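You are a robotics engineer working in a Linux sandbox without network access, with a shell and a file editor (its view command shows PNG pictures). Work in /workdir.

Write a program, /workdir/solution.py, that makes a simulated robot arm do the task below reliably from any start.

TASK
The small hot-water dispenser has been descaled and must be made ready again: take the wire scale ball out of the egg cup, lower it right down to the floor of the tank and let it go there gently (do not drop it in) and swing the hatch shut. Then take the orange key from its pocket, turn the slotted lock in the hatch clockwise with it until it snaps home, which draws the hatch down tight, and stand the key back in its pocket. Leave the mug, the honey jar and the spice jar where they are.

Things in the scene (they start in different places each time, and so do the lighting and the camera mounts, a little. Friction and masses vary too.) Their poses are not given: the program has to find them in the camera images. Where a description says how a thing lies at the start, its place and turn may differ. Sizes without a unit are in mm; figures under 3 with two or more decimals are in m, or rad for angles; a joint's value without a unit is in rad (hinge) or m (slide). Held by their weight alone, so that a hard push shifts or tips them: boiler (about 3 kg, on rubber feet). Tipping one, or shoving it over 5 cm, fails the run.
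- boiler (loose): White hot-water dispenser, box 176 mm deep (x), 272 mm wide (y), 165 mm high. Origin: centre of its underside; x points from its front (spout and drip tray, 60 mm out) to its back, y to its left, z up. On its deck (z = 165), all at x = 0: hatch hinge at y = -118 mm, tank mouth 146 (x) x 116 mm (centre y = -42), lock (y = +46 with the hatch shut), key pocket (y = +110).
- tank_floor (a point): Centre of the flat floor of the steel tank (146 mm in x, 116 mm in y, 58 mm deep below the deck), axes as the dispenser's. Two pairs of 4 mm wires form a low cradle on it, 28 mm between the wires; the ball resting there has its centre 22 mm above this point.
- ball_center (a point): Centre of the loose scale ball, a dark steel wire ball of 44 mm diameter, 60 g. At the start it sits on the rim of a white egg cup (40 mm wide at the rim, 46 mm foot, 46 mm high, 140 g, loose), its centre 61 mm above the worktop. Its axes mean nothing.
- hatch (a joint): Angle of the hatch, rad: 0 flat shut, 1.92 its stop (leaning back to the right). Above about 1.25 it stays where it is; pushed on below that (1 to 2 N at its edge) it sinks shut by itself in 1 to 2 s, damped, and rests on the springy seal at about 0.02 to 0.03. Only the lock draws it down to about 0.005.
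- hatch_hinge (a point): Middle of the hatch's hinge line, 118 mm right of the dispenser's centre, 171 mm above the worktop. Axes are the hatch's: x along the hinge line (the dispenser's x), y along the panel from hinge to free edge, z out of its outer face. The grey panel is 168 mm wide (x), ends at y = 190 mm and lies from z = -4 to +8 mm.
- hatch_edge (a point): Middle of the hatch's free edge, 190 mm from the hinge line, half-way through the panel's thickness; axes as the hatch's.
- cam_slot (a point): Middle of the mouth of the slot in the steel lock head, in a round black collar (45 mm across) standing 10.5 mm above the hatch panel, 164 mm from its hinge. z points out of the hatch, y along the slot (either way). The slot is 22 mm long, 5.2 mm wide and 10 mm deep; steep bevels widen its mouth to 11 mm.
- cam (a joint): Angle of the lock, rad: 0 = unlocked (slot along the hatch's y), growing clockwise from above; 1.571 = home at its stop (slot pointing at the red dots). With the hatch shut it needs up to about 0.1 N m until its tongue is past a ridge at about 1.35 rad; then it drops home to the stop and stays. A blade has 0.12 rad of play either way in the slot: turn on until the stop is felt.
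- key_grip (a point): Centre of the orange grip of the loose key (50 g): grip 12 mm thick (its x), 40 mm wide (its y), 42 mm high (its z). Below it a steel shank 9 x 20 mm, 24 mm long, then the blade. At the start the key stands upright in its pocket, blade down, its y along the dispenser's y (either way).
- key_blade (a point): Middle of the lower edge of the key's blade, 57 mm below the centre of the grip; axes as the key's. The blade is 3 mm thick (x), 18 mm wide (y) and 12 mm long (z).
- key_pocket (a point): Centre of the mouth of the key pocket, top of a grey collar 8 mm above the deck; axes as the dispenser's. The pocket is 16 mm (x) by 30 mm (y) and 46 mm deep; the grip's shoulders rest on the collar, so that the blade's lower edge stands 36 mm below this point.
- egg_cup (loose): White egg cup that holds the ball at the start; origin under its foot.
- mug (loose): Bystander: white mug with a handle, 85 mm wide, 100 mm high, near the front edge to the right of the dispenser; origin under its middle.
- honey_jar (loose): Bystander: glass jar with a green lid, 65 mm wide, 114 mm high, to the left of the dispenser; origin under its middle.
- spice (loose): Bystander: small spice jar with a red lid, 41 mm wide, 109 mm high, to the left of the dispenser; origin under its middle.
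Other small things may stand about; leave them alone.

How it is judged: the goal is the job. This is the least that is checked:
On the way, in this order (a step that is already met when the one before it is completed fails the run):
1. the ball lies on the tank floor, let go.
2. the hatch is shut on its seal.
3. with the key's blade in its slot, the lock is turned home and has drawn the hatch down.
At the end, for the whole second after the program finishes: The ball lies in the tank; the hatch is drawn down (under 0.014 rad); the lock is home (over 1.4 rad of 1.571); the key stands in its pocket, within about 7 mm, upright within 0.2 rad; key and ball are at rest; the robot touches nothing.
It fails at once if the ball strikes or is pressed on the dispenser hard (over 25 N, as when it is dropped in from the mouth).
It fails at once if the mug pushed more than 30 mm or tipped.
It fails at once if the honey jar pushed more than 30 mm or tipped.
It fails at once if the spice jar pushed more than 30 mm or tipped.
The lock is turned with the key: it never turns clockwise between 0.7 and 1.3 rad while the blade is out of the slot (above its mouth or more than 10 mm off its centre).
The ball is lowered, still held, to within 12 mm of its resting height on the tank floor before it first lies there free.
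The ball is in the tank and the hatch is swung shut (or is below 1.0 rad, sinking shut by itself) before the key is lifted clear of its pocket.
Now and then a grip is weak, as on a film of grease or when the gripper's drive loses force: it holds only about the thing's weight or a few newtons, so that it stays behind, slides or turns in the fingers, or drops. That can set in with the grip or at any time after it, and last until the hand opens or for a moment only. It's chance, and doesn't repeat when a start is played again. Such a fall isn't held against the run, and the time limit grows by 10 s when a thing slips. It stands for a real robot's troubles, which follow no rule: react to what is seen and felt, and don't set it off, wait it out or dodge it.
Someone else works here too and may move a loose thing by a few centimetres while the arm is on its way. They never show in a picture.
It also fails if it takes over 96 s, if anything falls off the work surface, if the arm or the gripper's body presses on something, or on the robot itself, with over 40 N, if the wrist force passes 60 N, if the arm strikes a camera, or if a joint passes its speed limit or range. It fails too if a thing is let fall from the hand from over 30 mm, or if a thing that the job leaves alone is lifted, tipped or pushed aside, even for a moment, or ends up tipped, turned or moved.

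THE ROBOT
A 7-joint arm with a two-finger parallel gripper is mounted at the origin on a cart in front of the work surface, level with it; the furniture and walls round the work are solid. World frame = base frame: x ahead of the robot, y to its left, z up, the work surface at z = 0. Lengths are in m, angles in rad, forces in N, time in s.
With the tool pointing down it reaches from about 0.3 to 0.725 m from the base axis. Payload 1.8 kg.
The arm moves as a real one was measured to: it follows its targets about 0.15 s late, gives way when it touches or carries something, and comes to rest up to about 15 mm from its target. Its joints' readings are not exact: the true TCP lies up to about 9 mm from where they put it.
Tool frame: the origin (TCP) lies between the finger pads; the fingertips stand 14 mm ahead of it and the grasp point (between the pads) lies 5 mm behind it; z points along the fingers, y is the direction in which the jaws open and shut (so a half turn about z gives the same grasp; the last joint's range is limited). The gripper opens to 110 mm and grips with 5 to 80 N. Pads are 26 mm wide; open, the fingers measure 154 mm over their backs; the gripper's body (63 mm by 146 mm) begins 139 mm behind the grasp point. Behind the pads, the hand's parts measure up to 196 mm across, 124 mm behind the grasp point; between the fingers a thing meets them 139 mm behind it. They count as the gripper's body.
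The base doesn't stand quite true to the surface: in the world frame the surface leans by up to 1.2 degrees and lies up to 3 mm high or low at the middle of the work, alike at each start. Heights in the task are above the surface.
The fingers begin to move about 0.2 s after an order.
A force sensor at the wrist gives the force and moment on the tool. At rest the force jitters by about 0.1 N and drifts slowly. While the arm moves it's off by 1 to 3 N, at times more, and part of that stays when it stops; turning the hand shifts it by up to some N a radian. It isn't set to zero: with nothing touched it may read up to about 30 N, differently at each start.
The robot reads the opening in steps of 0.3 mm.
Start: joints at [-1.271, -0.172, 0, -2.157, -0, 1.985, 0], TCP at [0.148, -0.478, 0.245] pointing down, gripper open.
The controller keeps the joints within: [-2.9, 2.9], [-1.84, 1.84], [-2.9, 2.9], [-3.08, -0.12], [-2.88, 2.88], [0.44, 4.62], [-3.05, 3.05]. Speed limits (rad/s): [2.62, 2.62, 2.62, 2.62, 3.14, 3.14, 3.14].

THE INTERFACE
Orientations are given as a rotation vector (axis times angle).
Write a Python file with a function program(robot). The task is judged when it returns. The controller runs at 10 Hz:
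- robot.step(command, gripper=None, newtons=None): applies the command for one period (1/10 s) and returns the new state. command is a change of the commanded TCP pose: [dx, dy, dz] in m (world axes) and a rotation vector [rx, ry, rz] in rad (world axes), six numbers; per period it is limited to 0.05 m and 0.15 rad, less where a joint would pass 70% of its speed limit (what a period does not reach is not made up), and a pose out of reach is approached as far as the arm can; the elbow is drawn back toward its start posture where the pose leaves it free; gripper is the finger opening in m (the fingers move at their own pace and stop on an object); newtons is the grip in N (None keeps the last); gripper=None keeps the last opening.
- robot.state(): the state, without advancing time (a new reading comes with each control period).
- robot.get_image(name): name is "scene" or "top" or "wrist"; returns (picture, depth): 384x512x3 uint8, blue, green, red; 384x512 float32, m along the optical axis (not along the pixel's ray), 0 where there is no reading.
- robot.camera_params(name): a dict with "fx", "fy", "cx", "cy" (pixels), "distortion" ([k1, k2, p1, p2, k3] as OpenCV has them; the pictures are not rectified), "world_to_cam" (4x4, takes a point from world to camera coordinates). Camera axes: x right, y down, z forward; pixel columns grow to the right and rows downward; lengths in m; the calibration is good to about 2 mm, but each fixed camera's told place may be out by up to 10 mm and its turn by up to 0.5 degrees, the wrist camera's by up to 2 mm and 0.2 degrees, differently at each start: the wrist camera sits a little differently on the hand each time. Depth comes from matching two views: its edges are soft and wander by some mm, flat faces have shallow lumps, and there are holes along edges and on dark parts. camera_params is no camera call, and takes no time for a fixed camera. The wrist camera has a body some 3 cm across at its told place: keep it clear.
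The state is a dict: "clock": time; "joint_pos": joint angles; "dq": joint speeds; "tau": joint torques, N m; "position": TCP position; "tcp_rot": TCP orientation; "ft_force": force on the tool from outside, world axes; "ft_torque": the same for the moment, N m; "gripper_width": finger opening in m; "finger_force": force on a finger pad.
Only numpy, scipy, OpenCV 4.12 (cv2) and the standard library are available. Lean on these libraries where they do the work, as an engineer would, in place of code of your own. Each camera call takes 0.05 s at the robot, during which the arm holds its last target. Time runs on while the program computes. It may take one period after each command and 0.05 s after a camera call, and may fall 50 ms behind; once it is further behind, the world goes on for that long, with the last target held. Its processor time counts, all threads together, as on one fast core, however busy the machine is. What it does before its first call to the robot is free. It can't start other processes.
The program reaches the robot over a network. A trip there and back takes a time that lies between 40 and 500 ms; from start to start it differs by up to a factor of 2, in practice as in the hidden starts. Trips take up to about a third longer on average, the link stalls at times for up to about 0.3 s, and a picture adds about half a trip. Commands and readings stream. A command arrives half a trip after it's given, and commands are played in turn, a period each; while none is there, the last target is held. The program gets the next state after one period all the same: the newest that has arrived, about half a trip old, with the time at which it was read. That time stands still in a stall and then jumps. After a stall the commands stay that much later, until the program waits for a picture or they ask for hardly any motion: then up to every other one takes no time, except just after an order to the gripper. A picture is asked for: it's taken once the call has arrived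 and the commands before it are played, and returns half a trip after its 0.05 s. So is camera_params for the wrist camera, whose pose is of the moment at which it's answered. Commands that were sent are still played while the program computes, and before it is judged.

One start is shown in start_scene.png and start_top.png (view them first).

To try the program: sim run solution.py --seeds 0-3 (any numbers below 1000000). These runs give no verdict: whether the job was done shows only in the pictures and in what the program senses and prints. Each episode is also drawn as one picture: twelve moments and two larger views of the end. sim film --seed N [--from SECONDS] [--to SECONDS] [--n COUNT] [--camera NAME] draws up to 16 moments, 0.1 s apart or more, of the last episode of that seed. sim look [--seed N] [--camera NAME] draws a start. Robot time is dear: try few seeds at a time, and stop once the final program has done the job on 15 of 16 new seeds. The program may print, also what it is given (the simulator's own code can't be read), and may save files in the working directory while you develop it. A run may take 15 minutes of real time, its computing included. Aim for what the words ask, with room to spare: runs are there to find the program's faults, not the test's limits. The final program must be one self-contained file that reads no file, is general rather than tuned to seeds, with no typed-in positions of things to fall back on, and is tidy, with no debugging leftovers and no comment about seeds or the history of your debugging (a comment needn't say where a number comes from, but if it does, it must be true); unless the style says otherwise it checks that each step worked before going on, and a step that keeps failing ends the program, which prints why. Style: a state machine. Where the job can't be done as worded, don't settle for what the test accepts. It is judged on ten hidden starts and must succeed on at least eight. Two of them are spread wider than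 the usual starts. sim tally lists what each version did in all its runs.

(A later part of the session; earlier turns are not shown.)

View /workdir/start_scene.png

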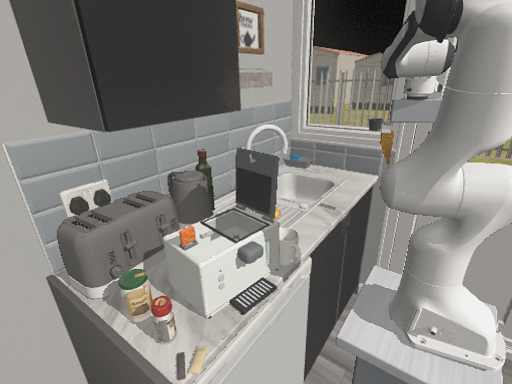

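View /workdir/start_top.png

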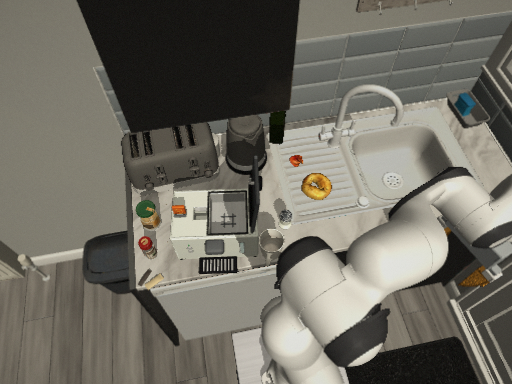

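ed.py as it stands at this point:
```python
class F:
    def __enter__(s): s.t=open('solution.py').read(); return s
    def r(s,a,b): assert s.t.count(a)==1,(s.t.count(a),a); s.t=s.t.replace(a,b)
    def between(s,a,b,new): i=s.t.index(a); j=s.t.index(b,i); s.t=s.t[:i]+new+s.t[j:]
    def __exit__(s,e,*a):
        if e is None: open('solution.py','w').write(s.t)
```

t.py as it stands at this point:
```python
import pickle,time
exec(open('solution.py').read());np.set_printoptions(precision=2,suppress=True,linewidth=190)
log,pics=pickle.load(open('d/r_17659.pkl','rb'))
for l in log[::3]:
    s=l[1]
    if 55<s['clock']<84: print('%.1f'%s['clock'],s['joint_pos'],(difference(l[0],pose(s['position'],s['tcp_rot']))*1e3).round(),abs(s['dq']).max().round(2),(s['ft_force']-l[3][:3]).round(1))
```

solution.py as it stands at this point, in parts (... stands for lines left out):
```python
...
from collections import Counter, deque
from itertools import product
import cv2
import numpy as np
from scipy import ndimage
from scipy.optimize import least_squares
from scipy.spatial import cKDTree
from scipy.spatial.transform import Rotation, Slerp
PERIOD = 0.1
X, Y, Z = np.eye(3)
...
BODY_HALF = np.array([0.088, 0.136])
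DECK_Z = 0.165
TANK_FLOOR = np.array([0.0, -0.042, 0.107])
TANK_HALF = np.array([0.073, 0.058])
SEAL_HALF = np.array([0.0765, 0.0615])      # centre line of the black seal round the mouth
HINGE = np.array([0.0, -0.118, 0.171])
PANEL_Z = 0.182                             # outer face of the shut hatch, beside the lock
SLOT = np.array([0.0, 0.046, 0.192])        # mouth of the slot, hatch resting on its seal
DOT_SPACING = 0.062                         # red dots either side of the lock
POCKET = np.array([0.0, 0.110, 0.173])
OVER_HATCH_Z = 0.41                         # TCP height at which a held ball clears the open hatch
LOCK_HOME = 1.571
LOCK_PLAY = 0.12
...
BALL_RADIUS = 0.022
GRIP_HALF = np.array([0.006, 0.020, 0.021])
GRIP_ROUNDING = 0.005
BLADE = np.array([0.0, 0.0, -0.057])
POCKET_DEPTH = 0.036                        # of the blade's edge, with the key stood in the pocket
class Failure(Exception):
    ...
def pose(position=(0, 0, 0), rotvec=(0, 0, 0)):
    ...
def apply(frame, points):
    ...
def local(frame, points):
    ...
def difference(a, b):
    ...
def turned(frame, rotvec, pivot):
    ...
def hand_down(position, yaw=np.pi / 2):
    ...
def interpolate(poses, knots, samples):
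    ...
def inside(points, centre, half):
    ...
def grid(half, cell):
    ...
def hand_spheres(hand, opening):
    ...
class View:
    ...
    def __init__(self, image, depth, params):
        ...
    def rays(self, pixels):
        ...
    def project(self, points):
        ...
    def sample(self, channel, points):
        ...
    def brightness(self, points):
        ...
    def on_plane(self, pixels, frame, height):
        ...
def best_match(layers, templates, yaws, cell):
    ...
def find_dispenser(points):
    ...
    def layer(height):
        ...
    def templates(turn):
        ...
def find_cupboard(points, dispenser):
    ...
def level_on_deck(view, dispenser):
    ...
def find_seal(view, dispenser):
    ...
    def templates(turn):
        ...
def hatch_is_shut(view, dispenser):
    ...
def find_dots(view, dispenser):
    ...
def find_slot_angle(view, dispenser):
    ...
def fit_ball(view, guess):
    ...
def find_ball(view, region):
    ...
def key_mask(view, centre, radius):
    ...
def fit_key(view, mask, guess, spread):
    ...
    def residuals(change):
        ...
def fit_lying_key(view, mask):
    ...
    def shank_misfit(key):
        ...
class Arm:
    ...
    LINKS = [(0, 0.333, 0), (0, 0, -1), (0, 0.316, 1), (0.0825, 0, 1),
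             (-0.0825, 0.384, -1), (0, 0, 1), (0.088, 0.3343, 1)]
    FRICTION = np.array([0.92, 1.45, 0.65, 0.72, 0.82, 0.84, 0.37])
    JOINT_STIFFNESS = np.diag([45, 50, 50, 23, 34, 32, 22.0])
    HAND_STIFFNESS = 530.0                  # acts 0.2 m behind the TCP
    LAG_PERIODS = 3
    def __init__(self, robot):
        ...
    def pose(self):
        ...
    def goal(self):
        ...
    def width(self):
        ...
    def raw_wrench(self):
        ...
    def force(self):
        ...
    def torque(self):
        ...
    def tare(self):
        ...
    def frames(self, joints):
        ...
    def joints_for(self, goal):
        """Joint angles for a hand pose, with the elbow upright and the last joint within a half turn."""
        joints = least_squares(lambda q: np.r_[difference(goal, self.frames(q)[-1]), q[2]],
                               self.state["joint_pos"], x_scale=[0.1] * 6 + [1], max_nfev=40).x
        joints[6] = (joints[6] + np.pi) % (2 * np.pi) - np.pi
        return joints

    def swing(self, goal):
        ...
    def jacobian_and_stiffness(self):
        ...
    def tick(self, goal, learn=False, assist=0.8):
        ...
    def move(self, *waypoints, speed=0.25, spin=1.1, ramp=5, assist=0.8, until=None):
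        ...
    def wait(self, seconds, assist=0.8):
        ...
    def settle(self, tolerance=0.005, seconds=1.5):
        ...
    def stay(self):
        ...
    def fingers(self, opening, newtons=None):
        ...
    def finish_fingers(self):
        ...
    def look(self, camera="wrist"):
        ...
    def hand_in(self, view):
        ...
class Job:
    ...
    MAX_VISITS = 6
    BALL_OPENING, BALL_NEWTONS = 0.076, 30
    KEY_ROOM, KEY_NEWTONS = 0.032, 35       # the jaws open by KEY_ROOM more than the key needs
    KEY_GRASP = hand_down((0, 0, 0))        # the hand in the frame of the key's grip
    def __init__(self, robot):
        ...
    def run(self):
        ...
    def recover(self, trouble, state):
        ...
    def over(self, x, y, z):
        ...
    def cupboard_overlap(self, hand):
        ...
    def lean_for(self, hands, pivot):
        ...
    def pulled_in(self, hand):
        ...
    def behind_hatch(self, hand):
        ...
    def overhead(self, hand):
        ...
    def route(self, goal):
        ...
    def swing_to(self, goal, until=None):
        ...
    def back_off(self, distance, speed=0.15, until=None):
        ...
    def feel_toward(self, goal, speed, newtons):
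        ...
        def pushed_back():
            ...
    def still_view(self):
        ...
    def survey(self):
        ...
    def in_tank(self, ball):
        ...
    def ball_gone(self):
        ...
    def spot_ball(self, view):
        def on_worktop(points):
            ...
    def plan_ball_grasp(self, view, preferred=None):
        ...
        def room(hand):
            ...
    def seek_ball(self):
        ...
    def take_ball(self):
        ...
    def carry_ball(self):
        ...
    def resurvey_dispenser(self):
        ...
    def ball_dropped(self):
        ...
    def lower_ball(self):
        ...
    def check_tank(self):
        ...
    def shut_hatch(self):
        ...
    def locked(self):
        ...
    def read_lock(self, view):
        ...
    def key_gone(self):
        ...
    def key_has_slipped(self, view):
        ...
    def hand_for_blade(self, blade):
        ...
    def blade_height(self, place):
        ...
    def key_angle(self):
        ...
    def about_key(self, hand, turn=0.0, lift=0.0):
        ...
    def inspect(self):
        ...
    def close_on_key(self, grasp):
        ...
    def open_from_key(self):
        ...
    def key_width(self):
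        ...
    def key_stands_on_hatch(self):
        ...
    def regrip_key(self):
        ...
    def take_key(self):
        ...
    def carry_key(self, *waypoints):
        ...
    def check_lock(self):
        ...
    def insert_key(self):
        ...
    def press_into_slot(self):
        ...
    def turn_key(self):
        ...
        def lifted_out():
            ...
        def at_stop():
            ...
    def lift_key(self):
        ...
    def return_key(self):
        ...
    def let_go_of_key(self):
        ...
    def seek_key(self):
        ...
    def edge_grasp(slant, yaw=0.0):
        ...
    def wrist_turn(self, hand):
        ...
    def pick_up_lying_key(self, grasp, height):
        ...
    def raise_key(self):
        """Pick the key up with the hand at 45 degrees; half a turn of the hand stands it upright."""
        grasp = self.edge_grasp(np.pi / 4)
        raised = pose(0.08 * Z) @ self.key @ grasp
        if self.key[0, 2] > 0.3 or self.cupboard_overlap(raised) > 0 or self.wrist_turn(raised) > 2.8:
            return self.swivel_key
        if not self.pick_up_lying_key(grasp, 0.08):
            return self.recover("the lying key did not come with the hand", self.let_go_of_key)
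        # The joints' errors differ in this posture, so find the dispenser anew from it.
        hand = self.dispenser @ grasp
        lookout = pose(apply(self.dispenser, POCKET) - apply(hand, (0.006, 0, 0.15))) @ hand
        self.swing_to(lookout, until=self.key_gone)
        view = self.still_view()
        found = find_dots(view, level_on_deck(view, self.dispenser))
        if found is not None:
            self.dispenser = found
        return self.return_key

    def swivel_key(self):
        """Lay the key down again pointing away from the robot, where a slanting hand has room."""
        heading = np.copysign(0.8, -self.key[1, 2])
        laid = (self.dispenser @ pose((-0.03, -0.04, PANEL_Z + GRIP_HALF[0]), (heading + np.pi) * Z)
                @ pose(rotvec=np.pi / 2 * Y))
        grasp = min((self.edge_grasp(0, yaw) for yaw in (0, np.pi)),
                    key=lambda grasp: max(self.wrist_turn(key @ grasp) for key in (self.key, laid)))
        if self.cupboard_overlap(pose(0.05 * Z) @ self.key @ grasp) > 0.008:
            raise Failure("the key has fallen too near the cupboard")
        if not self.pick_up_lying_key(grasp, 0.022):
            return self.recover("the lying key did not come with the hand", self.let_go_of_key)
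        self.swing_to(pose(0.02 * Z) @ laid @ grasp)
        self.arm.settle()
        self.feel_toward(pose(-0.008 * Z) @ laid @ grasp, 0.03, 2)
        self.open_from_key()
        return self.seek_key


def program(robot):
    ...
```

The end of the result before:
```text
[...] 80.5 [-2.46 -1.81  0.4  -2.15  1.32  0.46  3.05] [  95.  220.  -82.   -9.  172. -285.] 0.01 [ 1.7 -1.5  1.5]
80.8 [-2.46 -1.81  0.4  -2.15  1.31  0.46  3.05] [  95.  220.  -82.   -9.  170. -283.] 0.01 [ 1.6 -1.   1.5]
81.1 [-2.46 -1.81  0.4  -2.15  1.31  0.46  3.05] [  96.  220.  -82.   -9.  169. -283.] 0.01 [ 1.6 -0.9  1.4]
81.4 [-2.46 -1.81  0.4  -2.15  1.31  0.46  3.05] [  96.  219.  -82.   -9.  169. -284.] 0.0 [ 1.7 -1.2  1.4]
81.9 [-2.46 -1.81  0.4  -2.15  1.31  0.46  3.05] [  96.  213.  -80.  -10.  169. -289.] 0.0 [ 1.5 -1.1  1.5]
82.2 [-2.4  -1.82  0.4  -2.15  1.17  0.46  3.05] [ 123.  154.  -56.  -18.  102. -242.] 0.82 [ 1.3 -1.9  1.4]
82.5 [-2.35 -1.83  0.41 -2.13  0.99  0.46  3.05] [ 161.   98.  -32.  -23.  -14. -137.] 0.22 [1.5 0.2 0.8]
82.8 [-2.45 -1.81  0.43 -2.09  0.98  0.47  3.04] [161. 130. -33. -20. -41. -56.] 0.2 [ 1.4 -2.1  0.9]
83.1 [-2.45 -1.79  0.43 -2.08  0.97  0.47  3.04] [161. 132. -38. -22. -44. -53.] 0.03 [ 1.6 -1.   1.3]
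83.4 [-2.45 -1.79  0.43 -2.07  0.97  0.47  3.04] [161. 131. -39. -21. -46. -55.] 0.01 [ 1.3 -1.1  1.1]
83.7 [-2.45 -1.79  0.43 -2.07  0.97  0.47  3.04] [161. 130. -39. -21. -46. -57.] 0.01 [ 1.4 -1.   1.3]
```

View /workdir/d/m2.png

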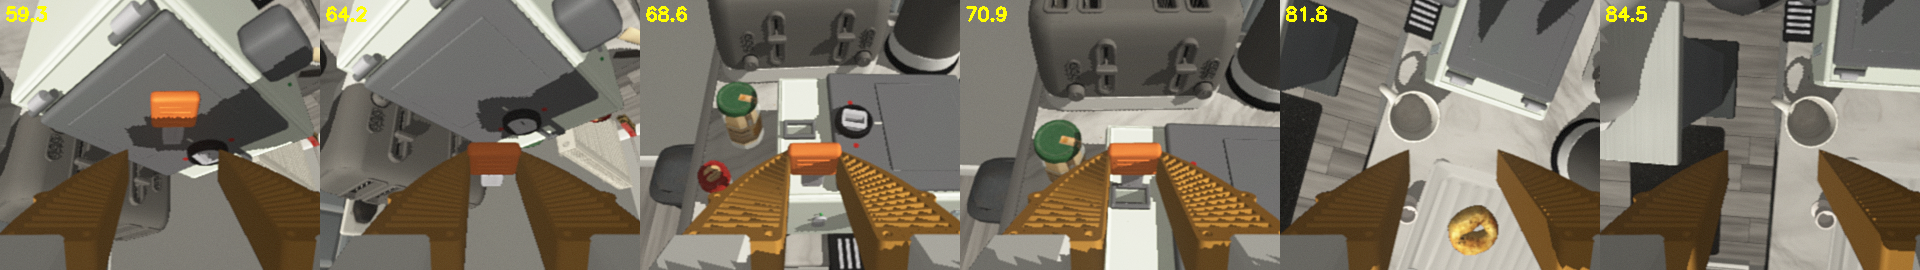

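```bash
cd /workdir; python3 - <<'E'
from ed import F
with F() as f:
    f.between('''        """Joint angles for a hand pose''',"        joints[6] = (joints[6]",'''        """Joint angles for a hand pose, with the elbow upright and the wrist bent the usual way."""
        bearing = np.arctan2(goal[1, 3], goal[0, 3])
        start = [bearing, -0.2, 0, -2.1, 0, 1.9, bearing - np.arctan2(goal[1, 0], goal[0, 0])]
        bounds = ([-2.8, -1.7, -1, -3.0, -1.5, 0.5, -np.inf], [2.8, 1.7, 1, -0.2, 1.5, 3.1, np.inf])
        joints = least_squares(lambda q: np.r_[difference(goal, self.frames(q)[-1]), q[2], 0.02 * q[4]],
                               start, bounds=bounds, max_nfev=40, ftol=1e-4).x
''')
E
cat > t.py <<'E'
import pickle,time
exec(open('solution.py').read());np.set_printoptions(precision=2,suppress=True,linewidth=190)
log,pics=pickle.load(open('d/r_17659.pkl','rb'));p=pics[9];s0=[l[1] for l in log if l[1]['clock']>41.7][0]
class Rb:
    def state(s): return s0
    def camera_params(s,n): return p[4]
j=Job(Rb());j.cupboard=(.62,.465);a=j.arm;a.opening=.07;q0=np.array([-1.271,-.172,0,-2.157,0,1.985,0]);Q=[];Er=[]
def mv(*w,**k):
    w=[a.goal,*w];q=a.state['joint_pos']
    for g in interpolate(w,range(len(w)),np.linspace(0,len(w)-1,12*len(w))):
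        a.state=dict(s0,joint_pos=q);J,_=a.jacobian_and_stiffness();Ji=J.T@np.linalg.inv(J@J.T+1e-5*np.eye(6))
        q=q+Ji@difference(g,a.frames(q)[-1])+.02*(np.eye(7)-Ji@J)[:,2]*-q[2];Q.append(q)
    a.state=dict(s0,joint_pos=q);a.goals.append(w[-1])
a.move=mv
for D in (pose((.47,.2,0),.2*Z),pose((.53,.15,0),-.2*Z)):
  j.dispenser=D
  for h in (-1.57,-.8,-.3,-.1,.1,.2,.3,.45,.6,.8,1.57):
    a.state=s0;a.goals.append(a.pose);mv(j.over(0,-.07,.32));Q.clear()
    j.key=D@pose((0,0,.188),(h+np.pi)*Z)@pose(rotvec=np.pi/2*Y);g=j.edge_grasp(np.pi/4);H=j.key@g;wt=j.wrist_turn(pose(.08*Z)@H)
    j.swing_to(pose(.05*Z)@H);mv(H,pose(.08*Z)@H);hand=D@g;j.swing_to(pose(apply(D,POCKET)-apply(hand,(.006,0,.15)))@hand);P=D@pose(POCKET+.021*Z)@g;mv(pose(.06*Z)@P,P,P@pose(-.06*Z));j.swing_to(j.over(0,.015,.275))
    print(h,'%.2f'%wt,np.min(Q,0),np.max(Q,0),Q[-1])
E
python3 t.py
```

```text
-1.57 0.86 [ 0.3  -0.89 -0.37 -2.94 -1.33  1.47 -1.5 ] [ 0.85  0.27  0.22 -1.77 -0.01  2.91  1.68] [ 0.82 -0.16 -0.37 -2.05 -0.06  1.9  -1.29]
-0.8 1.25 [ 0.04 -0.92 -0.31 -2.96 -1.09  1.79 -1.5 ] [ 0.78 -0.15  0.57 -1.99 -0.01  3.05  1.52] [ 0.76 -0.15 -0.31 -2.05 -0.05  1.9  -1.3 ]
-0.3 1.73 [-0.13 -1.   -0.22 -2.98 -1.24  1.79 -1.76] [ 0.68 -0.15  0.84 -1.99 -0.01  3.16  1.02] [ 0.66 -0.15 -0.22 -2.05 -0.03  1.91 -1.31]
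-0.1 2.09 [-0.15 -1.04 -0.17 -2.98 -1.35  1.79 -2.05] [ 0.63 -0.15  0.92 -1.99  0.09  3.17  0.82] [ 0.61 -0.15 -0.17 -2.05 -0.03  1.91 -1.32]
0.1 2.72 [-0.17 -1.12 -0.12 -3.   -0.71  1.79 -2.53] [ 0.55 -0.14  1.03 -1.99  0.42  3.37  0.56] [ 0.52 -0.14 -0.09 -2.05 -0.01  1.91 -1.33]
0.2 3.13 [-0.19 -1.2  -0.14 -3.04 -0.35  1.79 -2.91] [ 0.47 -0.14  1.12 -1.99  0.64  3.38  0.37] [ 0.44 -0.14 -0.01 -2.05 -0.    1.91 -1.34]
0.3 2.73 [-0.1  -0.96 -0.27 -2.98 -0.75  1.79 -1.5 ] [ 0.73 -0.15  0.75 -1.99  1.85  3.18  2.29] [ 0.71 -0.15 -0.27 -2.05 -0.04  1.9  -1.31]
0.45 2.23 [-0.12 -0.97 -0.25 -2.98 -0.6   1.79 -1.5 ] [ 0.71 -0.15  0.8  -1.99  1.61  3.15  2.  ] [ 0.69 -0.15 -0.25 -2.05 -0.04  1.91 -1.31]
0.6 1.89 [-0.12 -0.98 -0.24 -2.98 -0.54  1.79 -1.5 ] [ 0.7  -0.15  0.82 -1.99  1.45  3.15  1.79] [ 0.68 -0.15 -0.24 -2.05 -0.04  1.91 -1.31]
0.8 1.61 [-0.13 -0.99 -0.23 -2.98 -0.5   1.79 -1.5 ] [ 0.69 -0.15  0.83 -1.99  1.28  3.15  1.57] [ 0.67 -0.15 -0.23 -2.05 -0.04  1.91 -1.31]
1.57 1.05 [-0.11 -0.96 -0.26 -2.98 -0.69  1.76 -1.5 ] [ 0.72  0.03  0.77 -1.99  0.81  3.14  1.21] [ 0.7  -0.15 -0.26 -2.05 -0.04  1.9  -1.31]
-1.57 0.79 [ 0.22 -0.43 -0.24 -2.57 -1.24  1.23 -1.21] [ 0.78  0.56  0.09 -1.3  -0.    2.56  1.82] [ 0.54 -0.01 -0.24 -1.9  -0.    1.89 -1.07]
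-0.8 1.12 [ 0.22 -0.43 -0.21 -2.57 -1.23  1.79 -1.21] [ 0.67  0.07  0.18 -1.9  -0.    2.57  1.81] [ 0.51 -0.01 -0.21 -1.9  -0.    1.89 -1.07]
-0.3 1.43 [ 0.22 -0.46 -0.16 -2.58 -1.21  1.79 -1.45] [ 0.55 -0.01  0.36 -1.9  -0.    2.59  1.8 ] [ 0.46 -0.01 -0.16 -1.9  -0.    1.89 -1.07]
-0.1 1.62 [ 0.2  -0.5  -0.12 -2.65 -1.27  1.79 -1.63] [ 0.48 -0.01  0.5  -1.9  -0.    2.66  1.8 ] [ 0.42 -0.01 -0.12 -1.9  -0.    1.89 -1.07]
0.1 1.88 [-0.12 -0.58 -0.06 -2.72 -1.44  1.79 -1.87] [ 0.38 -0.01  0.71 -1.9  -0.    2.91  1.77] [ 0.35 -0.01 -0.05 -1.9  -0.    1.89 -1.07]
0.2 2.08 [-0.5  -0.65 -0.06 -2.75 -1.56  1.79 -2.02] [ 0.33 -0.01  1.07 -1.9   0.    3.04  1.67] [ 0.3  -0.01  0.   -1.9   0.    1.89 -1.07]
0.3 2.36 [-0.93 -0.72 -0.06 -2.78 -2.    1.79 -2.07] [ 0.35 -0.01  0.89 -1.9  -0.    3.72  1.75] [ 0.33 -0.01 -0.03 -1.9  -0.    1.89 -1.07]
0.45 3.01 [-0.77 -0.93 -0.15 -2.9  -0.5   1.79 -2.77] [ 0.35 -0.01  1.43 -1.9   0.3   3.4   0.91] [ 0.18 -0.01  0.12 -1.9   0.    1.89 -1.07]
0.6 2.56 [ 0.09 -0.56 -0.11 -2.77 -1.18  1.79 -1.21] [ 0.46 -0.01  0.55 -1.9   1.87  3.17  2.23] [ 0.41 -0.01 -0.11 -1.9  -0.    1.89 -1.07]
0.8 1.98 [ 0.07 -0.56 -0.09 -2.72 -1.17  1.79 -1.21] [ 0.44 -0.01  0.59 -1.9   1.54  2.9   1.88] [ 0.39 -0.01 -0.09 -1.9  -0.    1.89 -1.07]
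1.57 1.22 [-0.07 -0.5  -0.12 -2.59 -1.19  1.79 -1.21] [ 0.48 -0.01  0.5  -1.9   0.96  2.61  1.8 ] [ 0.42 -0.01 -0.12 -1.9  -0.    1.89 -1.07]
```

```bash
cd /workdir; sed -i 's/self.wrist_turn(raised) > 2.8/self.wrist_turn(raised) > 2.3/; s/np.copysign(0.8, -self/np.copysign(0.9, -self/' solution.py
{ cat solution.py hook.py; echo "PLAN={8122:4}"; cat inj.py; } > devi.py; sim run devi.py --seeds 0 | grep -v room; awk 'length>100{print FNR": "length}' solution.py; sed -n '/^class Job/,$p' solution.py
```

```text
seed 0: ran (96.14 s, 0.57 s of it while the program computed)
  peaks (forces smoothed over 0.04 s; joint_speed as a share of its limit): {'wrist_N': 7.42, 'joint_speed': 0.61}
  printed:
    d/r_8122.pkl
      0.0 s  survey
      0.3 s  seek_ball
      3.7 s  take_ball
     10.2 s  carry_ball
     16.1 s  lower_ball
     21.7 s  check_tank
     22.6 s  shut_hatch
     28.3 s  inspect
          lock 0.28 [ 1.  -3.4 -0.4 -4.1 -0.3 -2.6]
     30.4 s  take_key
          inhand [ 0.4  2.9  0.9 -8.9  0.1]
     35.3 s  check_lock
          INJECT check_lock
     39.8 s  inspect
          lock 0.28 [-0.4  1.8  0.2  4.   2.6 -0.8]
             the key is not in its pocket
     41.5 s  seek_key
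     43.3 s  raise_key
          inhand [  4.8  -0.9   2.1   0.2 -13.7]
     55.8 s  return_key
          inhand [  4.7  -0.8   1.7   0.5 -34.9]
     62.1 s  let_go_of_key
     63.6 s  inspect
          lock 0.29 [  8.2 -12.8   2.4 -34.3  -8.8 -11.7]
     67.1 s  take_key
          inhand [  0.3   1.5   0.4 -20.2  -0.1]
     72.2 s  check_lock
          lock 0.30 [-0.6  1.8 -0.9 -1.7  1.3  1.8]
          inhand [  0.4   1.5   0.5 -14.7  -0. ]
     74.5 s  insert_key
          press -9.8 -> -9.9 in 0.3s [-0.3 -0.2  2.3]
          inhand [  0.5   1.5   0.3 -11.5  -0.3]
     78.1 s  turn_key
     82.8 s  lift_key
          inhand [ 0.5  1.5  0.3 -5.8 -0.5]
     83.9 s  check_lock
          lock 1.58 [ 0.6 -0.2  0.7  0.3 -1.6  1. ]
          inhand [  0.6   1.6   0.4 -16.9  -0.7]
     86.6 s  return_key
          inhand [  0.3   1.5   0.4 -13.1  -0.9]
     91.7 s  let_go_of_key
     93.2 s  inspect
          lock 1.57 [ 0.8  0.1 -0.2 -0.1  0.4 -4. ]
    Done: the ball is in the tank, the hatch is locked and the key is in its pocket.
seed 0 drawn, picture: /workdir/pics/film_29_0.png
1 run
396: 101
411: 104
430: 101
480: 104
531: 103
573: 104
576: 112
743: 101
840: 103
903: 104
912: 101
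978: 101
1033: 103
1072: 103
1163: 101
1166: 102
class Job:
    """Each state is a method that does one step, checks it, and returns the next state."""

    MAX_VISITS = 6
    BALL_OPENING, BALL_NEWTONS = 0.076, 30
    KEY_ROOM, KEY_NEWTONS = 0.032, 35       # the jaws open by KEY_ROOM more than the key needs
    KEY_GRASP = hand_down((0, 0, 0))        # the hand in the frame of the key's grip

    def __init__(self, robot):
        self.arm = Arm(robot)
        self.dispenser = None               # pose in the world
        self.cupboard = None                # x of its front, z of its underside
        self.surroundings = None            # points round the hatch, from the fixed cameras
        self.ball = None                    # centre in the world
        self.ball_grasp = None              # pose of the hand
        self.key = None                     # pose in the world, while it is not held
        self.key_grasp = None               # the hand in the key's frame, as it was meant
        self.key_in_hand = None             # the key in the hand's frame, as last seen
        self.key_in_sight = False
        self.lock_angle = 0.0
        self.trouble = ""

    def run(self):
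        visits = Counter()
        state = self.survey
        while state is not None:
            name = state.__name__
            visits[name] += 1
            if visits[name] > self.MAX_VISITS:
                raise Failure(f"{name} keeps failing: {self.trouble}")
            print(f"{self.arm.state['clock']:5.1f} s  {name}")
            state = state()

    def recover(self, trouble, state):
        self.trouble = trouble
        print(f"         {trouble}")
        return state

    # Getting about

    def over(self, x, y, z):
        """Hand pose at a point of the dispenser's frame, jaws along its x, camera to its left."""
        return self.dispenser @ hand_down((x, y, z))

    def cupboard_overlap(self, hand):
        front, underside = self.cupboard
        centres, radii = hand_spheres(hand, self.arm.opening)
        high = centres[:, 2] + radii > underside - 0.025
        return np.max(centres[high, 0] + radii[high] + 0.012 - front, initial=0)

    def lean_for(self, hands, pivot):
        """The least lean toward the robot, about a pivot, that keeps poses off the cupboard."""
        for angle in np.arange(0, 0.2, 0.01):
            lean = turned(np.eye(4), -angle * Y, pivot)
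            if all(self.cupboard_overlap(lean @ hand) == 0 for hand in hands):
                break
        return lean

    def pulled_in(self, hand):
        """The pose moved toward the robot until it is well clear of the cupboard."""
        return pose(-self.cupboard_overlap(pose(0.015 * X) @ hand) * X) @ hand

    def behind_hatch(self, hand):
        return local(self.dispenser, hand[:3, 3])[1] < HINGE[1]

    def overhead(self, hand):
        """A pose higher than the open hatch, from which the hand can come down to `hand`."""
        x, y, _ = local(self.dispenser, hand[:3, 3])
        y = min(y, -0.31) if self.behind_hatch(hand) else y
        yaw = np.arctan2(hand[1, 0], hand[0, 0])
        return self.pulled_in(hand_down(apply(self.dispenser, (x, y, OVER_HATCH_Z)), yaw))

    def route(self, goal):
        """Waypoints to a goal, over the open hatch if that stands between."""
        if self.behind_hatch(self.arm.goal) == self.behind_hatch(goal):
            return [goal]
        return [self.overhead(self.arm.goal), self.overhead(goal), goal]

    def swing_to(self, goal, until=None):
        """Swing to a goal without dipping toward the dispenser or straying toward the cupboard."""
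        lowest = min(self.arm.goal[2, 3], goal[2, 3])
        way = [self.pulled_in(pose(max(0, lowest - hand[2, 3]) * Z) @ hand)
               for hand in self.arm.swing(goal)]
        self.arm.move(*way, goal, spin=1.25, until=until)

    def back_off(self, distance, speed=0.15, until=None):
        return self.arm.move(self.arm.goal @ pose(-distance * Z), speed=speed, ramp=3, until=until)

    def feel_toward(self, goal, speed, newtons):
        """Move down to a goal, but stop and return True when something pushes back."""
        pushes = deque([0.0], 2)

        def pushed_back():
            pushes.append(self.arm.force[2])
            return pushes[1] > newtons and sum(pushes) > 1.6 * newtons

        self.arm.tare()
        touched = self.arm.move(goal, speed=speed, ramp=3, until=pushed_back)
        if touched:
            self.arm.stay()
        return touched

    def still_view(self):
        self.arm.settle()
        return self.arm.look()

    def survey(self):
        views = [self.arm.look(camera) for camera in ("top", "scene")]
        clouds = [view.points[view.valid] for view in views]
        points = np.vstack(clouds)
        self.dispenser = find_dispenser(clouds[0])
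        if self.dispenser is None:
            self.dispenser = find_dispenser(points)
        if self.dispenser is None:
            return self.recover("the dispenser is not in view", self.survey)
        self.cupboard = np.mean([find_cupboard(cloud, self.dispenser) for cloud in clouds], axis=0)
        self.surroundings = points[inside(local(self.dispenser, points), HINGE, (0.2, 0.3))]
        return self.seek_ball

    # The ball

    def in_tank(self, ball):
        centre = local(self.dispenser, ball)
        return inside(centre, TANK_FLOOR, TANK_HALF) and centre[2] < DECK_Z - BALL_RADIUS

    def ball_gone(self):
        return self.arm.width < 1.6 * BALL_RADIUS

    def spot_ball(self, view):
        def on_worktop(points):
            reach = np.hypot(points[:, 0], points[:, 1])
            return (points[:, 2] > 0) & (points[:, 2] < 0.21) & (reach > 0.3) & (reach < 0.75)

        self.ball = find_ball(view, on_worktop)
        return self.ball is not None

    def plan_ball_grasp(self, view, preferred=None):
        """Choose a turn and lean of the hand that leave it room; return that room."""
        seen = view.points[::2, ::2][view.valid[::2, ::2]]
        in_tool = local(self.arm.hand_in(view), seen)
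        seen = seen[~(inside(in_tool, (0, 0), (0.06, 0.12)) & (in_tool[:, 2] < 0.025))]
        points = np.vstack([cloud[np.linalg.norm(cloud - self.ball, axis=1) > radius]
                            for cloud, radius in ((seen, 0.031), (self.surroundings, 0.055))])
        points = points[points[:, 2] > self.ball[2] - 0.008]
        tree = cKDTree(np.unique(np.round(points / 0.006), axis=0) * 0.006)
        ample = 0.025

        def room(hand):
            hover = hand @ pose(-0.07 * Z)
            way = [[self.arm.goal, *self.route(hover)][-2], hover, hand, hover, self.overhead(hover)]
            spheres = [hand_spheres(p, self.BALL_OPENING) for p in
                       interpolate(way, range(5), [0.5, 0.75, 1, 1.5, 2, 3.2, 3.4, 3.6])]
            centres, radii = map(np.concatenate, zip(*spheres))
            return min(ample, (tree.query(centres, distance_upper_bound=0.09)[0] - radii).min())

        if preferred is not None and room(preferred) > ample / 2:
            self.ball_grasp = preferred
            return room(preferred)
        leans = [0 * X, 0.17 * X, -0.17 * Y, 0.34 * X, -0.17 * X, 0.3 * X - 0.2 * Y, -0.4 * Y]
        yaws = [1.4, 1.1, 1.7, 0.8, 2.0, 0.5, 0.2, -0.1, -0.4, -0.7, -1.0]
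        most, self.ball_grasp = -np.inf if preferred is None else room(preferred), preferred
        for lean, yaw in product(leans, yaws):
            hand = turned(hand_down(self.ball, yaw), lean, self.ball)
            free = room(hand)
            if free > most + 0.002:
                most, self.ball_grasp = free, hand
            if most > ample - 0.003:
                break
        return most

    def seek_ball(self):
        """Look along the worktop from a few places, the nearest first."""
        x, y = self.dispenser[:2, 3]
        lookouts = [hand_down((x - 0.07, y - 0.47, 0.27), 0.6), hand_down((x, y - 0.42, 0.41), 0),
                    self.over(-0.03, -0.06, 0.41), self.over(-0.03, 0.12, 0.41)]
        self.arm.fingers(self.BALL_OPENING)
        while lookouts:
            lookouts.sort(key=lambda hand: np.linalg.norm(hand[:3, 3] - self.arm.goal[:3, 3]))
            self.arm.move(*self.route(self.pulled_in(lookouts.pop(0))), speed=0.3)
            view = self.still_view()
            if self.spot_ball(view):
                if self.in_tank(self.ball):
                    return self.recover("the ball has fallen into the tank", self.check_tank)
                if self.plan_ball_grasp(view) > 0:
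                    return self.take_ball
                raise Failure("there is no room for the hand round the ball")
        raise Failure("the ball is nowhere to be seen")

    def take_ball(self):
        arm = self.arm
        expected = self.ball_grasp[:3, 3]
        arm.move(*self.route(self.ball_grasp @ pose(-0.07 * Z)))
        view = self.still_view()
        if not self.spot_ball(view):
            self.back_off(0.08)
            return self.recover("the ball is no longer there", self.seek_ball)
        grasp = pose(self.ball - expected) @ self.ball_grasp
        if self.plan_ball_grasp(view, grasp) <= 0:
            self.back_off(0.08)
            return self.recover("something stands close by the ball", self.seek_ball)
        if self.ball_grasp is not grasp or np.linalg.norm(self.ball - expected) > 0.012:
            return self.recover("the ball or a thing near it has moved", self.take_ball)
        blocked = self.feel_toward(grasp, 0.07, 4)
        seen = not blocked and self.spot_ball(self.still_view())
        if not seen or np.linalg.norm(self.ball - grasp[:3, 3]) > 0.01:
            self.back_off(0.07)
            return self.recover("the ball is not between the fingers", self.take_ball)
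        arm.move(pose(self.ball - grasp[:3, 3]) @ grasp, speed=0.04, ramp=1)
        arm.settle(0.0012, 1.0)
        arm.fingers(0.052, self.BALL_NEWTONS)
        arm.wait(0.2)
        arm.fingers(0)
        arm.finish_fingers()
        if self.ball_gone() or self.back_off(0.07, speed=0.08, until=self.ball_gone):
            arm.fingers(self.BALL_OPENING)
            arm.finish_fingers()
            return self.recover("the ball did not come with the hand", self.take_ball)
        return self.carry_ball

    def carry_ball(self):
        lookout = self.pulled_in(self.over(0, TANK_FLOOR[1] + 0.005, 0.30))
        if self.arm.move(*self.route(lookout), ramp=6, until=self.ball_gone):
            return self.ball_dropped
        found = find_seal(self.still_view(), self.dispenser)
        if found is None:
            self.resurvey_dispenser()
            return self.recover("the tank is not where it was", self.carry_ball)
        self.dispenser = found
        return self.lower_ball

    def resurvey_dispenser(self):
        view = self.arm.look("scene")
        found = find_dispenser(view.points[view.valid])
        if found is not None:
            self.dispenser = found

    def ball_dropped(self):
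        self.arm.stay()
        self.arm.move(self.overhead(self.arm.goal))
        self.arm.wait(1.0)
        return self.recover("the ball slipped out of the fingers", self.seek_ball)

    def lower_ball(self):
        arm = self.arm
        hand = self.over(*(TANK_FLOOR + BALL_RADIUS * Z))
        hand = self.lean_for([hand, hand @ pose(-0.15 * Z)], hand[:3, 3]) @ hand
        if arm.move(hand @ pose(-0.08 * Z), hand @ pose(-0.025 * Z), speed=0.14, until=self.ball_gone):
            return self.ball_dropped
        view = self.still_view()
        centre = fit_ball(view, arm.pose[:3, 3])
        in_hand = np.zeros(3) if centre is None else local(arm.hand_in(view), centre)
        self.feel_toward(hand @ pose(0.008 * Z - in_hand), 0.02, 2)
        if self.ball_gone():
            return self.ball_dropped
        height = local(self.dispenser, apply(arm.pose, in_hand))[2] - TANK_FLOOR[2] - BALL_RADIUS
        if height > 0.006:
            self.back_off(0.08)
            return self.recover("the ball stopped above the tank floor", self.carry_ball)
        arm.fingers(0.064)
        arm.finish_fingers()
        self.back_off(0.10)
        return self.check_tank

    def check_tank(self):
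        view = self.still_view()
        found = find_seal(view, self.dispenser)
        if found is not None:
            self.dispenser = found
        if self.spot_ball(view) and self.in_tank(self.ball):
            return self.shut_hatch
        return self.recover("the ball is not seen in the tank", self.seek_ball)

    # The hatch

    def shut_hatch(self):
        """Push the hatch from behind with closed fingers until it sinks by itself."""
        arm = self.arm
        start, behind, pushed = (self.pulled_in(self.over(-0.05, y, z)) for y, z in
                                 ((-0.255, OVER_HATCH_Z), (-0.25, 0.335), (-0.015, 0.32)))
        arm.fingers(0)
        arm.move(self.overhead(arm.goal), start, behind, speed=0.3, ramp=4)
        arm.move(pushed, speed=0.11)
        arm.fingers(0.07)
        arm.move(self.pulled_in(self.over(0, 0.012, 0.33)))
        for _ in range(8):
            if hatch_is_shut(arm.look(), self.dispenser):
< truncated lines 353-373 >
...elf.arm.width < GRIP_HALF[0] or not self.key_in_sight

    def key_has_slipped(self, view):
        """Measure how the key sits in the fingers; return whether that is far from how it was taken."""
        hand = self.arm.hand_in(view)
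        mask = key_mask(view, hand[:3, 3], 0.05)
        self.key_in_sight = mask is not None
        if mask is None:
            return True
        # Between the pads the key can slide across the jaws' axis, and turn about it.
        jaws = np.abs(self.key_grasp[:3, 1]) > 0.5
        spread = np.r_[np.where(jaws, 0.002, 0.02), np.where(jaws, 0.5, 0.003)]
        self.key_in_hand = np.linalg.inv(hand) @ fit_key(view, mask, hand @ self.key_in_hand, spread)
        slip = difference(self.key_grasp @ self.key_in_hand, np.eye(4))
        return np.linalg.norm(slip[:3]) > 0.007 or np.linalg.norm(slip[3:]) > 0.12

    def hand_for_blade(self, blade):
        """The hand's pose that brings the held key's blade to the given pose."""
        return blade @ pose(-BLADE) @ np.linalg.inv(self.key_in_hand)

    def blade_height(self, place):
        """Height of the held key's blade above a point of the dispenser."""
        return local(self.dispenser, apply(self.arm.pose @ self.key_in_hand, BLADE))[2] - place[2]

    def key_angle(self):
        """The held key's turn, measured as the lock's angle is."""
        across = self.dispenser[:3, :3].T @ (self.arm.pose @ self.key_in_hand)[:3, 0]
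        return -np.arctan2(across[1], across[0])

    def about_key(self, hand, turn=0.0, lift=0.0):
        """A hand pose turned clockwise about the held key's axis, and lifted along it."""
        return hand @ self.key_in_hand @ pose(lift * Z, -turn * Z) @ np.linalg.inv(self.key_in_hand)

    def inspect(self):
        """With an empty hand, look at the lock and the key and decide what is left to do."""
        self.arm.fingers(0.07)
        self.swing_to(self.pulled_in(self.over(0, 0.015, 0.275)))
        view = self.still_view()
        lock_seen = self.read_lock(view)
        home = self.dispenser @ pose(POCKET - POCKET_DEPTH * Z - BLADE)
        mask = key_mask(view, apply(home, GRIP_HALF[2] * Z), 0.022)
        if mask is None and self.key_grasp is not None:
            return self.recover("the key is not in its pocket", self.seek_key)
        if mask is None or not lock_seen:
            self.arm.move(self.pulled_in(self.over(0, -0.03, 0.32)))
            self.read_lock(self.still_view())
            return self.recover("the lock and the key are not both in view", self.inspect)
        self.key = fit_key(view, mask, home, np.array([0.005] * 3 + [0.05, 0.02, 0.2]))
        offset = difference(self.key, home)
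        if np.linalg.norm(offset[:3]) > 0.006 or np.linalg.norm(offset[3:5]) > 0.12:
            return self.recover("the key does not stand true in its pocket", self.take_key)
        return None if self.locked else self.take_key

    def close_on_key(self, grasp):
        self.key_grasp, self.key_in_hand, self.key_in_sight = grasp, np.linalg.inv(grasp), True
        self.arm.settle(0.0015, 1.0)
        self.arm.fingers(self.key_width() + 0.01, self.KEY_NEWTONS)
        self.arm.wait(0.2)
        self.arm.fingers(0)
        self.arm.finish_fingers()

    def open_from_key(self):
        self.arm.fingers(self.key_width() + 0.01)
        self.arm.wait(0.2, assist=0)
        self.arm.fingers(self.key_width() + self.KEY_ROOM)
        self.arm.finish_fingers()
        self.back_off(0.06)

    def key_width(self):
        """The grip's size between the jaws."""
        return 2 * GRIP_HALF @ np.abs(self.key_grasp[:3, 1])

    def key_stands_on_hatch(self):
        """Whether the key between the fingers stands upright on the panel or in the slot."""
        upright = (self.arm.pose @ self.key_in_hand)[2, 2] > np.cos(0.22)
        return upright and -0.018 < self.blade_height(SLOT) < -0.006 and not self.key_gone()

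    def regrip_key(self):
        """Take a fresh grip on the standing key, the fingers near enough to keep it from falling."""
        grasp = self.arm.pose @ self.key_in_hand @ self.KEY_GRASP
        self.arm.fingers(0.026)
        self.arm.finish_fingers()
        self.feel_toward(grasp, 0.04, 4)
        self.close_on_key(self.KEY_GRASP)

    def take_key(self):
        arm = self.arm
        arm.fingers(2 * GRIP_HALF[0] + self.KEY_ROOM)
        grasp = self.key @ self.KEY_GRASP
        grasp = self.lean_for([grasp, grasp @ pose(-0.06 * Z)], apply(self.key, -0.03 * Z)) @ grasp
        arm.move(grasp @ pose(-0.055 * Z))
        if key_mask(self.still_view(), apply(self.key, GRIP_HALF[2] * Z), 0.01) is None:
            return self.recover("the key is no longer where it was", self.inspect)
        if self.feel_toward(grasp, 0.05, 4):
            self.back_off(0.06)
            return self.recover("a finger met something beside the key", self.inspect)
        self.close_on_key(self.KEY_GRASP)
        self.back_off(0.02, speed=0.05)
        if self.key_has_slipped(arm.look()) or self.key_gone():
            self.feel_toward(grasp, 0.03, 3)
            return self.recover("the key did not come with the hand", self.let_go_of_key)
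        return self.check_lock

    def carry_key(self, *waypoints):
        """Raise the blade clear of the lock, then follow waypoints; return the view from there."""
        raised = self.about_key(self.arm.goal, lift=max(0, 0.013 - self.blade_height(SLOT)))
        self.arm.move(raised, *waypoints, speed=0.11, ramp=3, until=self.key_gone)
        return self.still_view()

    def check_lock(self):
        """Hold the key over the panel just short of the lock, where the camera sees them both."""
        arm = self.arm
        lookout = self.hand_for_blade(self.dispenser @ pose(SLOT + (0, -0.036, 0.011)))
        view = self.carry_key(self.pulled_in(lookout))
        if self.key_gone():
            return self.recover("the key slipped out of the fingers", self.let_go_of_key)
        seen = self.read_lock(view)
        if self.key_has_slipped(view):
            if not self.key_stands_on_hatch():
                return self.recover("the key has shifted in the fingers", self.return_key)
            self.regrip_key()
            return self.recover("the key slid down onto the hatch", self.lift_key)
        if not seen:
            arm.move(pose(0.04 * Z - 0.04 * self.dispenser[:3, 1]) @ arm.goal)
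            self.read_lock(self.still_view())
            return self.recover("the lock is not in view", self.check_lock)
        return self.return_key if self.locked else self.insert_key

    def insert_key(self):
        arm = self.arm
        slot = self.dispenser @ pose(SLOT, -self.lock_angle * Z)
        hand = self.hand_for_blade(slot)
        sweep = np.linspace(0, LOCK_HOME + LOCK_PLAY - self.lock_angle, 8)
        hand = self.lean_for([self.about_key(hand, turn, 0.015) for turn in sweep], slot[:3, 3]) @ hand
        arm.move(self.about_key(hand, lift=0.008), speed=0.06, ramp=3)
        arm.settle(0.001)
        self.feel_toward(self.about_key(hand, lift=-0.012), 0.02, 2)
        self.press_into_slot()
        slipped = self.key_has_slipped(arm.look())
        if not self.key_stands_on_hatch():
            return self.recover("the blade did not enter the slot", self.lift_key)
        if slipped:
            self.regrip_key()
            return self.recover("the key shifted as it was pressed in", self.turn_key)
        return self.turn_key

    def press_into_slot(self):
        """Bear down lightly, wiggling the key if it is held up, until it is on the slot's floor."""
        arm = self.arm
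        hand = arm.goal
        for count in range(36):
            depth = -self.blade_height(SLOT)
            if depth > 0.016 or (depth > 0.0075 and arm.force[2] > 2 and count > 2):
                break
            hand = self.about_key(hand, lift=np.clip(0.0003 * (arm.force[2] - 4.5), -0.002, 0.002))
            phase = 0.5 * max(0, count - 10)
            wiggle = pose((0.009 * np.sin(phase), 0.004 * np.sin(phase / 2), 0),
                          0.06 * np.sin(1.5 * phase) * Z)
            arm.tick(hand @ wiggle, assist=0)
        arm.stay()

    def turn_key(self):
        """Turn briskly to just short of the stop, then slowly until the stop is felt."""
        arm = self.arm

        def lifted_out():
            return self.blade_height(SLOT) > -0.005

        def at_stop():
            return -arm.torque @ arm.pose[:3, 2] > 0.25 or lifted_out()

        brisk = LOCK_HOME + 0.07 - self.key_angle()
        if not arm.move(self.about_key(arm.goal, brisk, -0.004), spin=0.7, assist=0, until=lifted_out):
            arm.tare()
            arm.move(self.about_key(arm.goal, 0.22), spin=0.12, ramp=1, assist=0, until=at_stop)
        arm.stay()
        arm.move(self.about_key(arm.goal, -LOCK_PLAY), spin=0.5, ramp=2, assist=0)
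        return self.lift_key

    def lift_key(self):
        """Lift the key a little; if it slips, set it down where it stood and grip it afresh."""
        arm = self.arm
        arm.stay()
        stand = arm.goal @ self.key_in_hand @ pose(BLADE - 0.003 * Z)
        arm.move(self.about_key(arm.goal, lift=0.018), speed=0.04, ramp=3)
        arm.wait(0.2)
        if self.key_has_slipped(arm.look()):
            if self.key_gone():
                return self.recover("the key slipped out of the fingers", self.let_go_of_key)
            if not self.key_stands_on_hatch():
                self.feel_toward(self.hand_for_blade(stand), 0.03, 2)
                self.key_has_slipped(self.still_view())
            if self.key_stands_on_hatch():
                self.regrip_key()
                return self.recover("the key slipped as it was lifted", self.lift_key)
        return self.check_lock

    def return_key(self):
        arm = self.arm
        pocket = self.dispenser @ pose(POCKET)
        hand = self.hand_for_blade(pocket)
        stroke = [self.about_key(hand, lift=lift) for lift in (-POCKET_DEPTH, 0.03)]
        pocket = self.lean_for(stroke, apply(pocket, -0.012 * Z)) @ pocket
        approach = [self.hand_for_blade(pocket @ pose(lift * Z)) for lift in (0.032, 0.012)]
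        self.key_has_slipped(self.carry_key(*approach))
        if self.key_gone():
            return self.recover("the key slipped out of the fingers", self.let_go_of_key)
        arm.move(self.hand_for_blade(pocket @ pose(0.008 * Z)), speed=0.05, ramp=2)
        arm.settle(0.0015, 1.0)
        if not self.feel_toward(self.hand_for_blade(pocket @ pose(-0.028 * Z)), 0.045, 4):
            self.feel_toward(self.hand_for_blade(pocket @ pose(-0.042 * Z)), 0.02, 2)
        if self.blade_height(POCKET) > 0.01 - POCKET_DEPTH:
            state = self.check_lock if self.key_grasp is self.KEY_GRASP else self.return_key
            return self.recover("the key did not go into its pocket", state)
        return self.let_go_of_key

    def let_go_of_key(self):
        self.open_from_key()
        return self.inspect

    # A fallen key

    def seek_key(self):
        """Look over the whole top of the dispenser for the key."""
        self.arm.fingers(2 * GRIP_HALF[1] + self.KEY_ROOM)
        self.swing_to(self.pulled_in(self.over(0, -0.07, 0.32)))
        view = self.still_view()
        mask = key_mask(view, apply(self.dispenser, PANEL_Z * Z), 0.17)
        if mask is None:
            raise Failure("the key is not on the dispenser any more")
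        if np.median(local(self.dispenser, view.points[mask & view.valid])[:, 2]) > PANEL_Z + 0.026:
            self.read_lock(view)
            return self.inspect
        self.key = fit_lying_key(view, mask)
        return self.raise_key

    @staticmethod
    def edge_grasp(slant, yaw=0.0):
        """A grasp across the lying key's narrow sides, the hand slanting away from the blade."""
        return pose(rotvec=(slant - np.pi / 2) * Y) @ hand_down(0.008 * Z, yaw)

    def wrist_turn(self, hand):
        return abs(self.arm.joints_for(hand)[6])

    def pick_up_lying_key(self, grasp, height):
        """Take the key and raise it by `height`; return whether it came."""
        arm = self.arm
        self.swing_to(pose(0.05 * Z) @ self.key @ grasp)
        view = self.still_view()
        mask = key_mask(view, self.key[:3, 3], 0.04)
        if mask is not None:
            self.key = fit_key(view, mask, self.key, np.array([0.02] * 3 + [0.1, 0.03, 0.03]))
        hand = self.key @ grasp
        arm.move(pose(0.018 * Z) @ hand, speed=0.1, ramp=3)
        arm.settle(0.002)
        if self.feel_toward(pose(-0.002 * Z) @ hand, 0.025, 2):
            arm.move(pose(0.001 * Z) @ arm.goal, ramp=1)
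        self.close_on_key(grasp)
        arm.move(pose(height * Z) @ arm.goal, speed=0.1, ramp=3)
        self.key_has_slipped(arm.look())
        return not self.key_gone()

    def raise_key(self):
        """Pick the key up with the hand at 45 degrees; half a turn of the hand stands it upright."""
        grasp = self.edge_grasp(np.pi / 4)
        raised = pose(0.08 * Z) @ self.key @ grasp
        if self.key[0, 2] > 0.3 or self.cupboard_overlap(raised) > 0 or self.wrist_turn(raised) > 2.3:
            return self.swivel_key
        if not self.pick_up_lying_key(grasp, 0.08):
            return self.recover("the lying key did not come with the hand", self.let_go_of_key)
        # The joints' errors differ in this posture, so find the dispenser anew from it.
        hand = self.dispenser @ grasp
        lookout = pose(apply(self.dispenser, POCKET) - apply(hand, (0.006, 0, 0.15))) @ hand
        self.swing_to(lookout, until=self.key_gone)
        view = self.still_view()
        found = find_dots(view, level_on_deck(view, self.dispenser))
        if found is not None:
            self.dispenser = found
        return self.return_key

    def swivel_key(self):
        """Lay the key down again pointing away from the robot, where a slanting hand has room."""
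        heading = np.copysign(0.9, -self.key[1, 2])
        laid = (self.dispenser @ pose((-0.03, -0.04, PANEL_Z + GRIP_HALF[0]), (heading + np.pi) * Z)
                @ pose(rotvec=np.pi / 2 * Y))
        grasp = min((self.edge_grasp(0, yaw) for yaw in (0, np.pi)),
                    key=lambda grasp: max(self.wrist_turn(key @ grasp) for key in (self.key, laid)))
        if self.cupboard_overlap(pose(0.05 * Z) @ self.key @ grasp) > 0.008:
            raise Failure("the key has fallen too near the cupboard")
        if not self.pick_up_lying_key(grasp, 0.022):
            return self.recover("the lying key did not come with the hand", self.let_go_of_key)
        self.swing_to(pose(0.02 * Z) @ laid @ grasp)
        self.arm.settle()
        self.feel_toward(pose(-0.008 * Z) @ laid @ grasp, 0.03, 2)
        self.open_from_key()
        return self.seek_key


def program(robot):
    try:
        Job(robot).run()
        print("Done: the ball is in the tank, the hatch is locked and the key is in its pocket.")
    except Failure as failure:
        print(f"Stopped: {failure}.")
```

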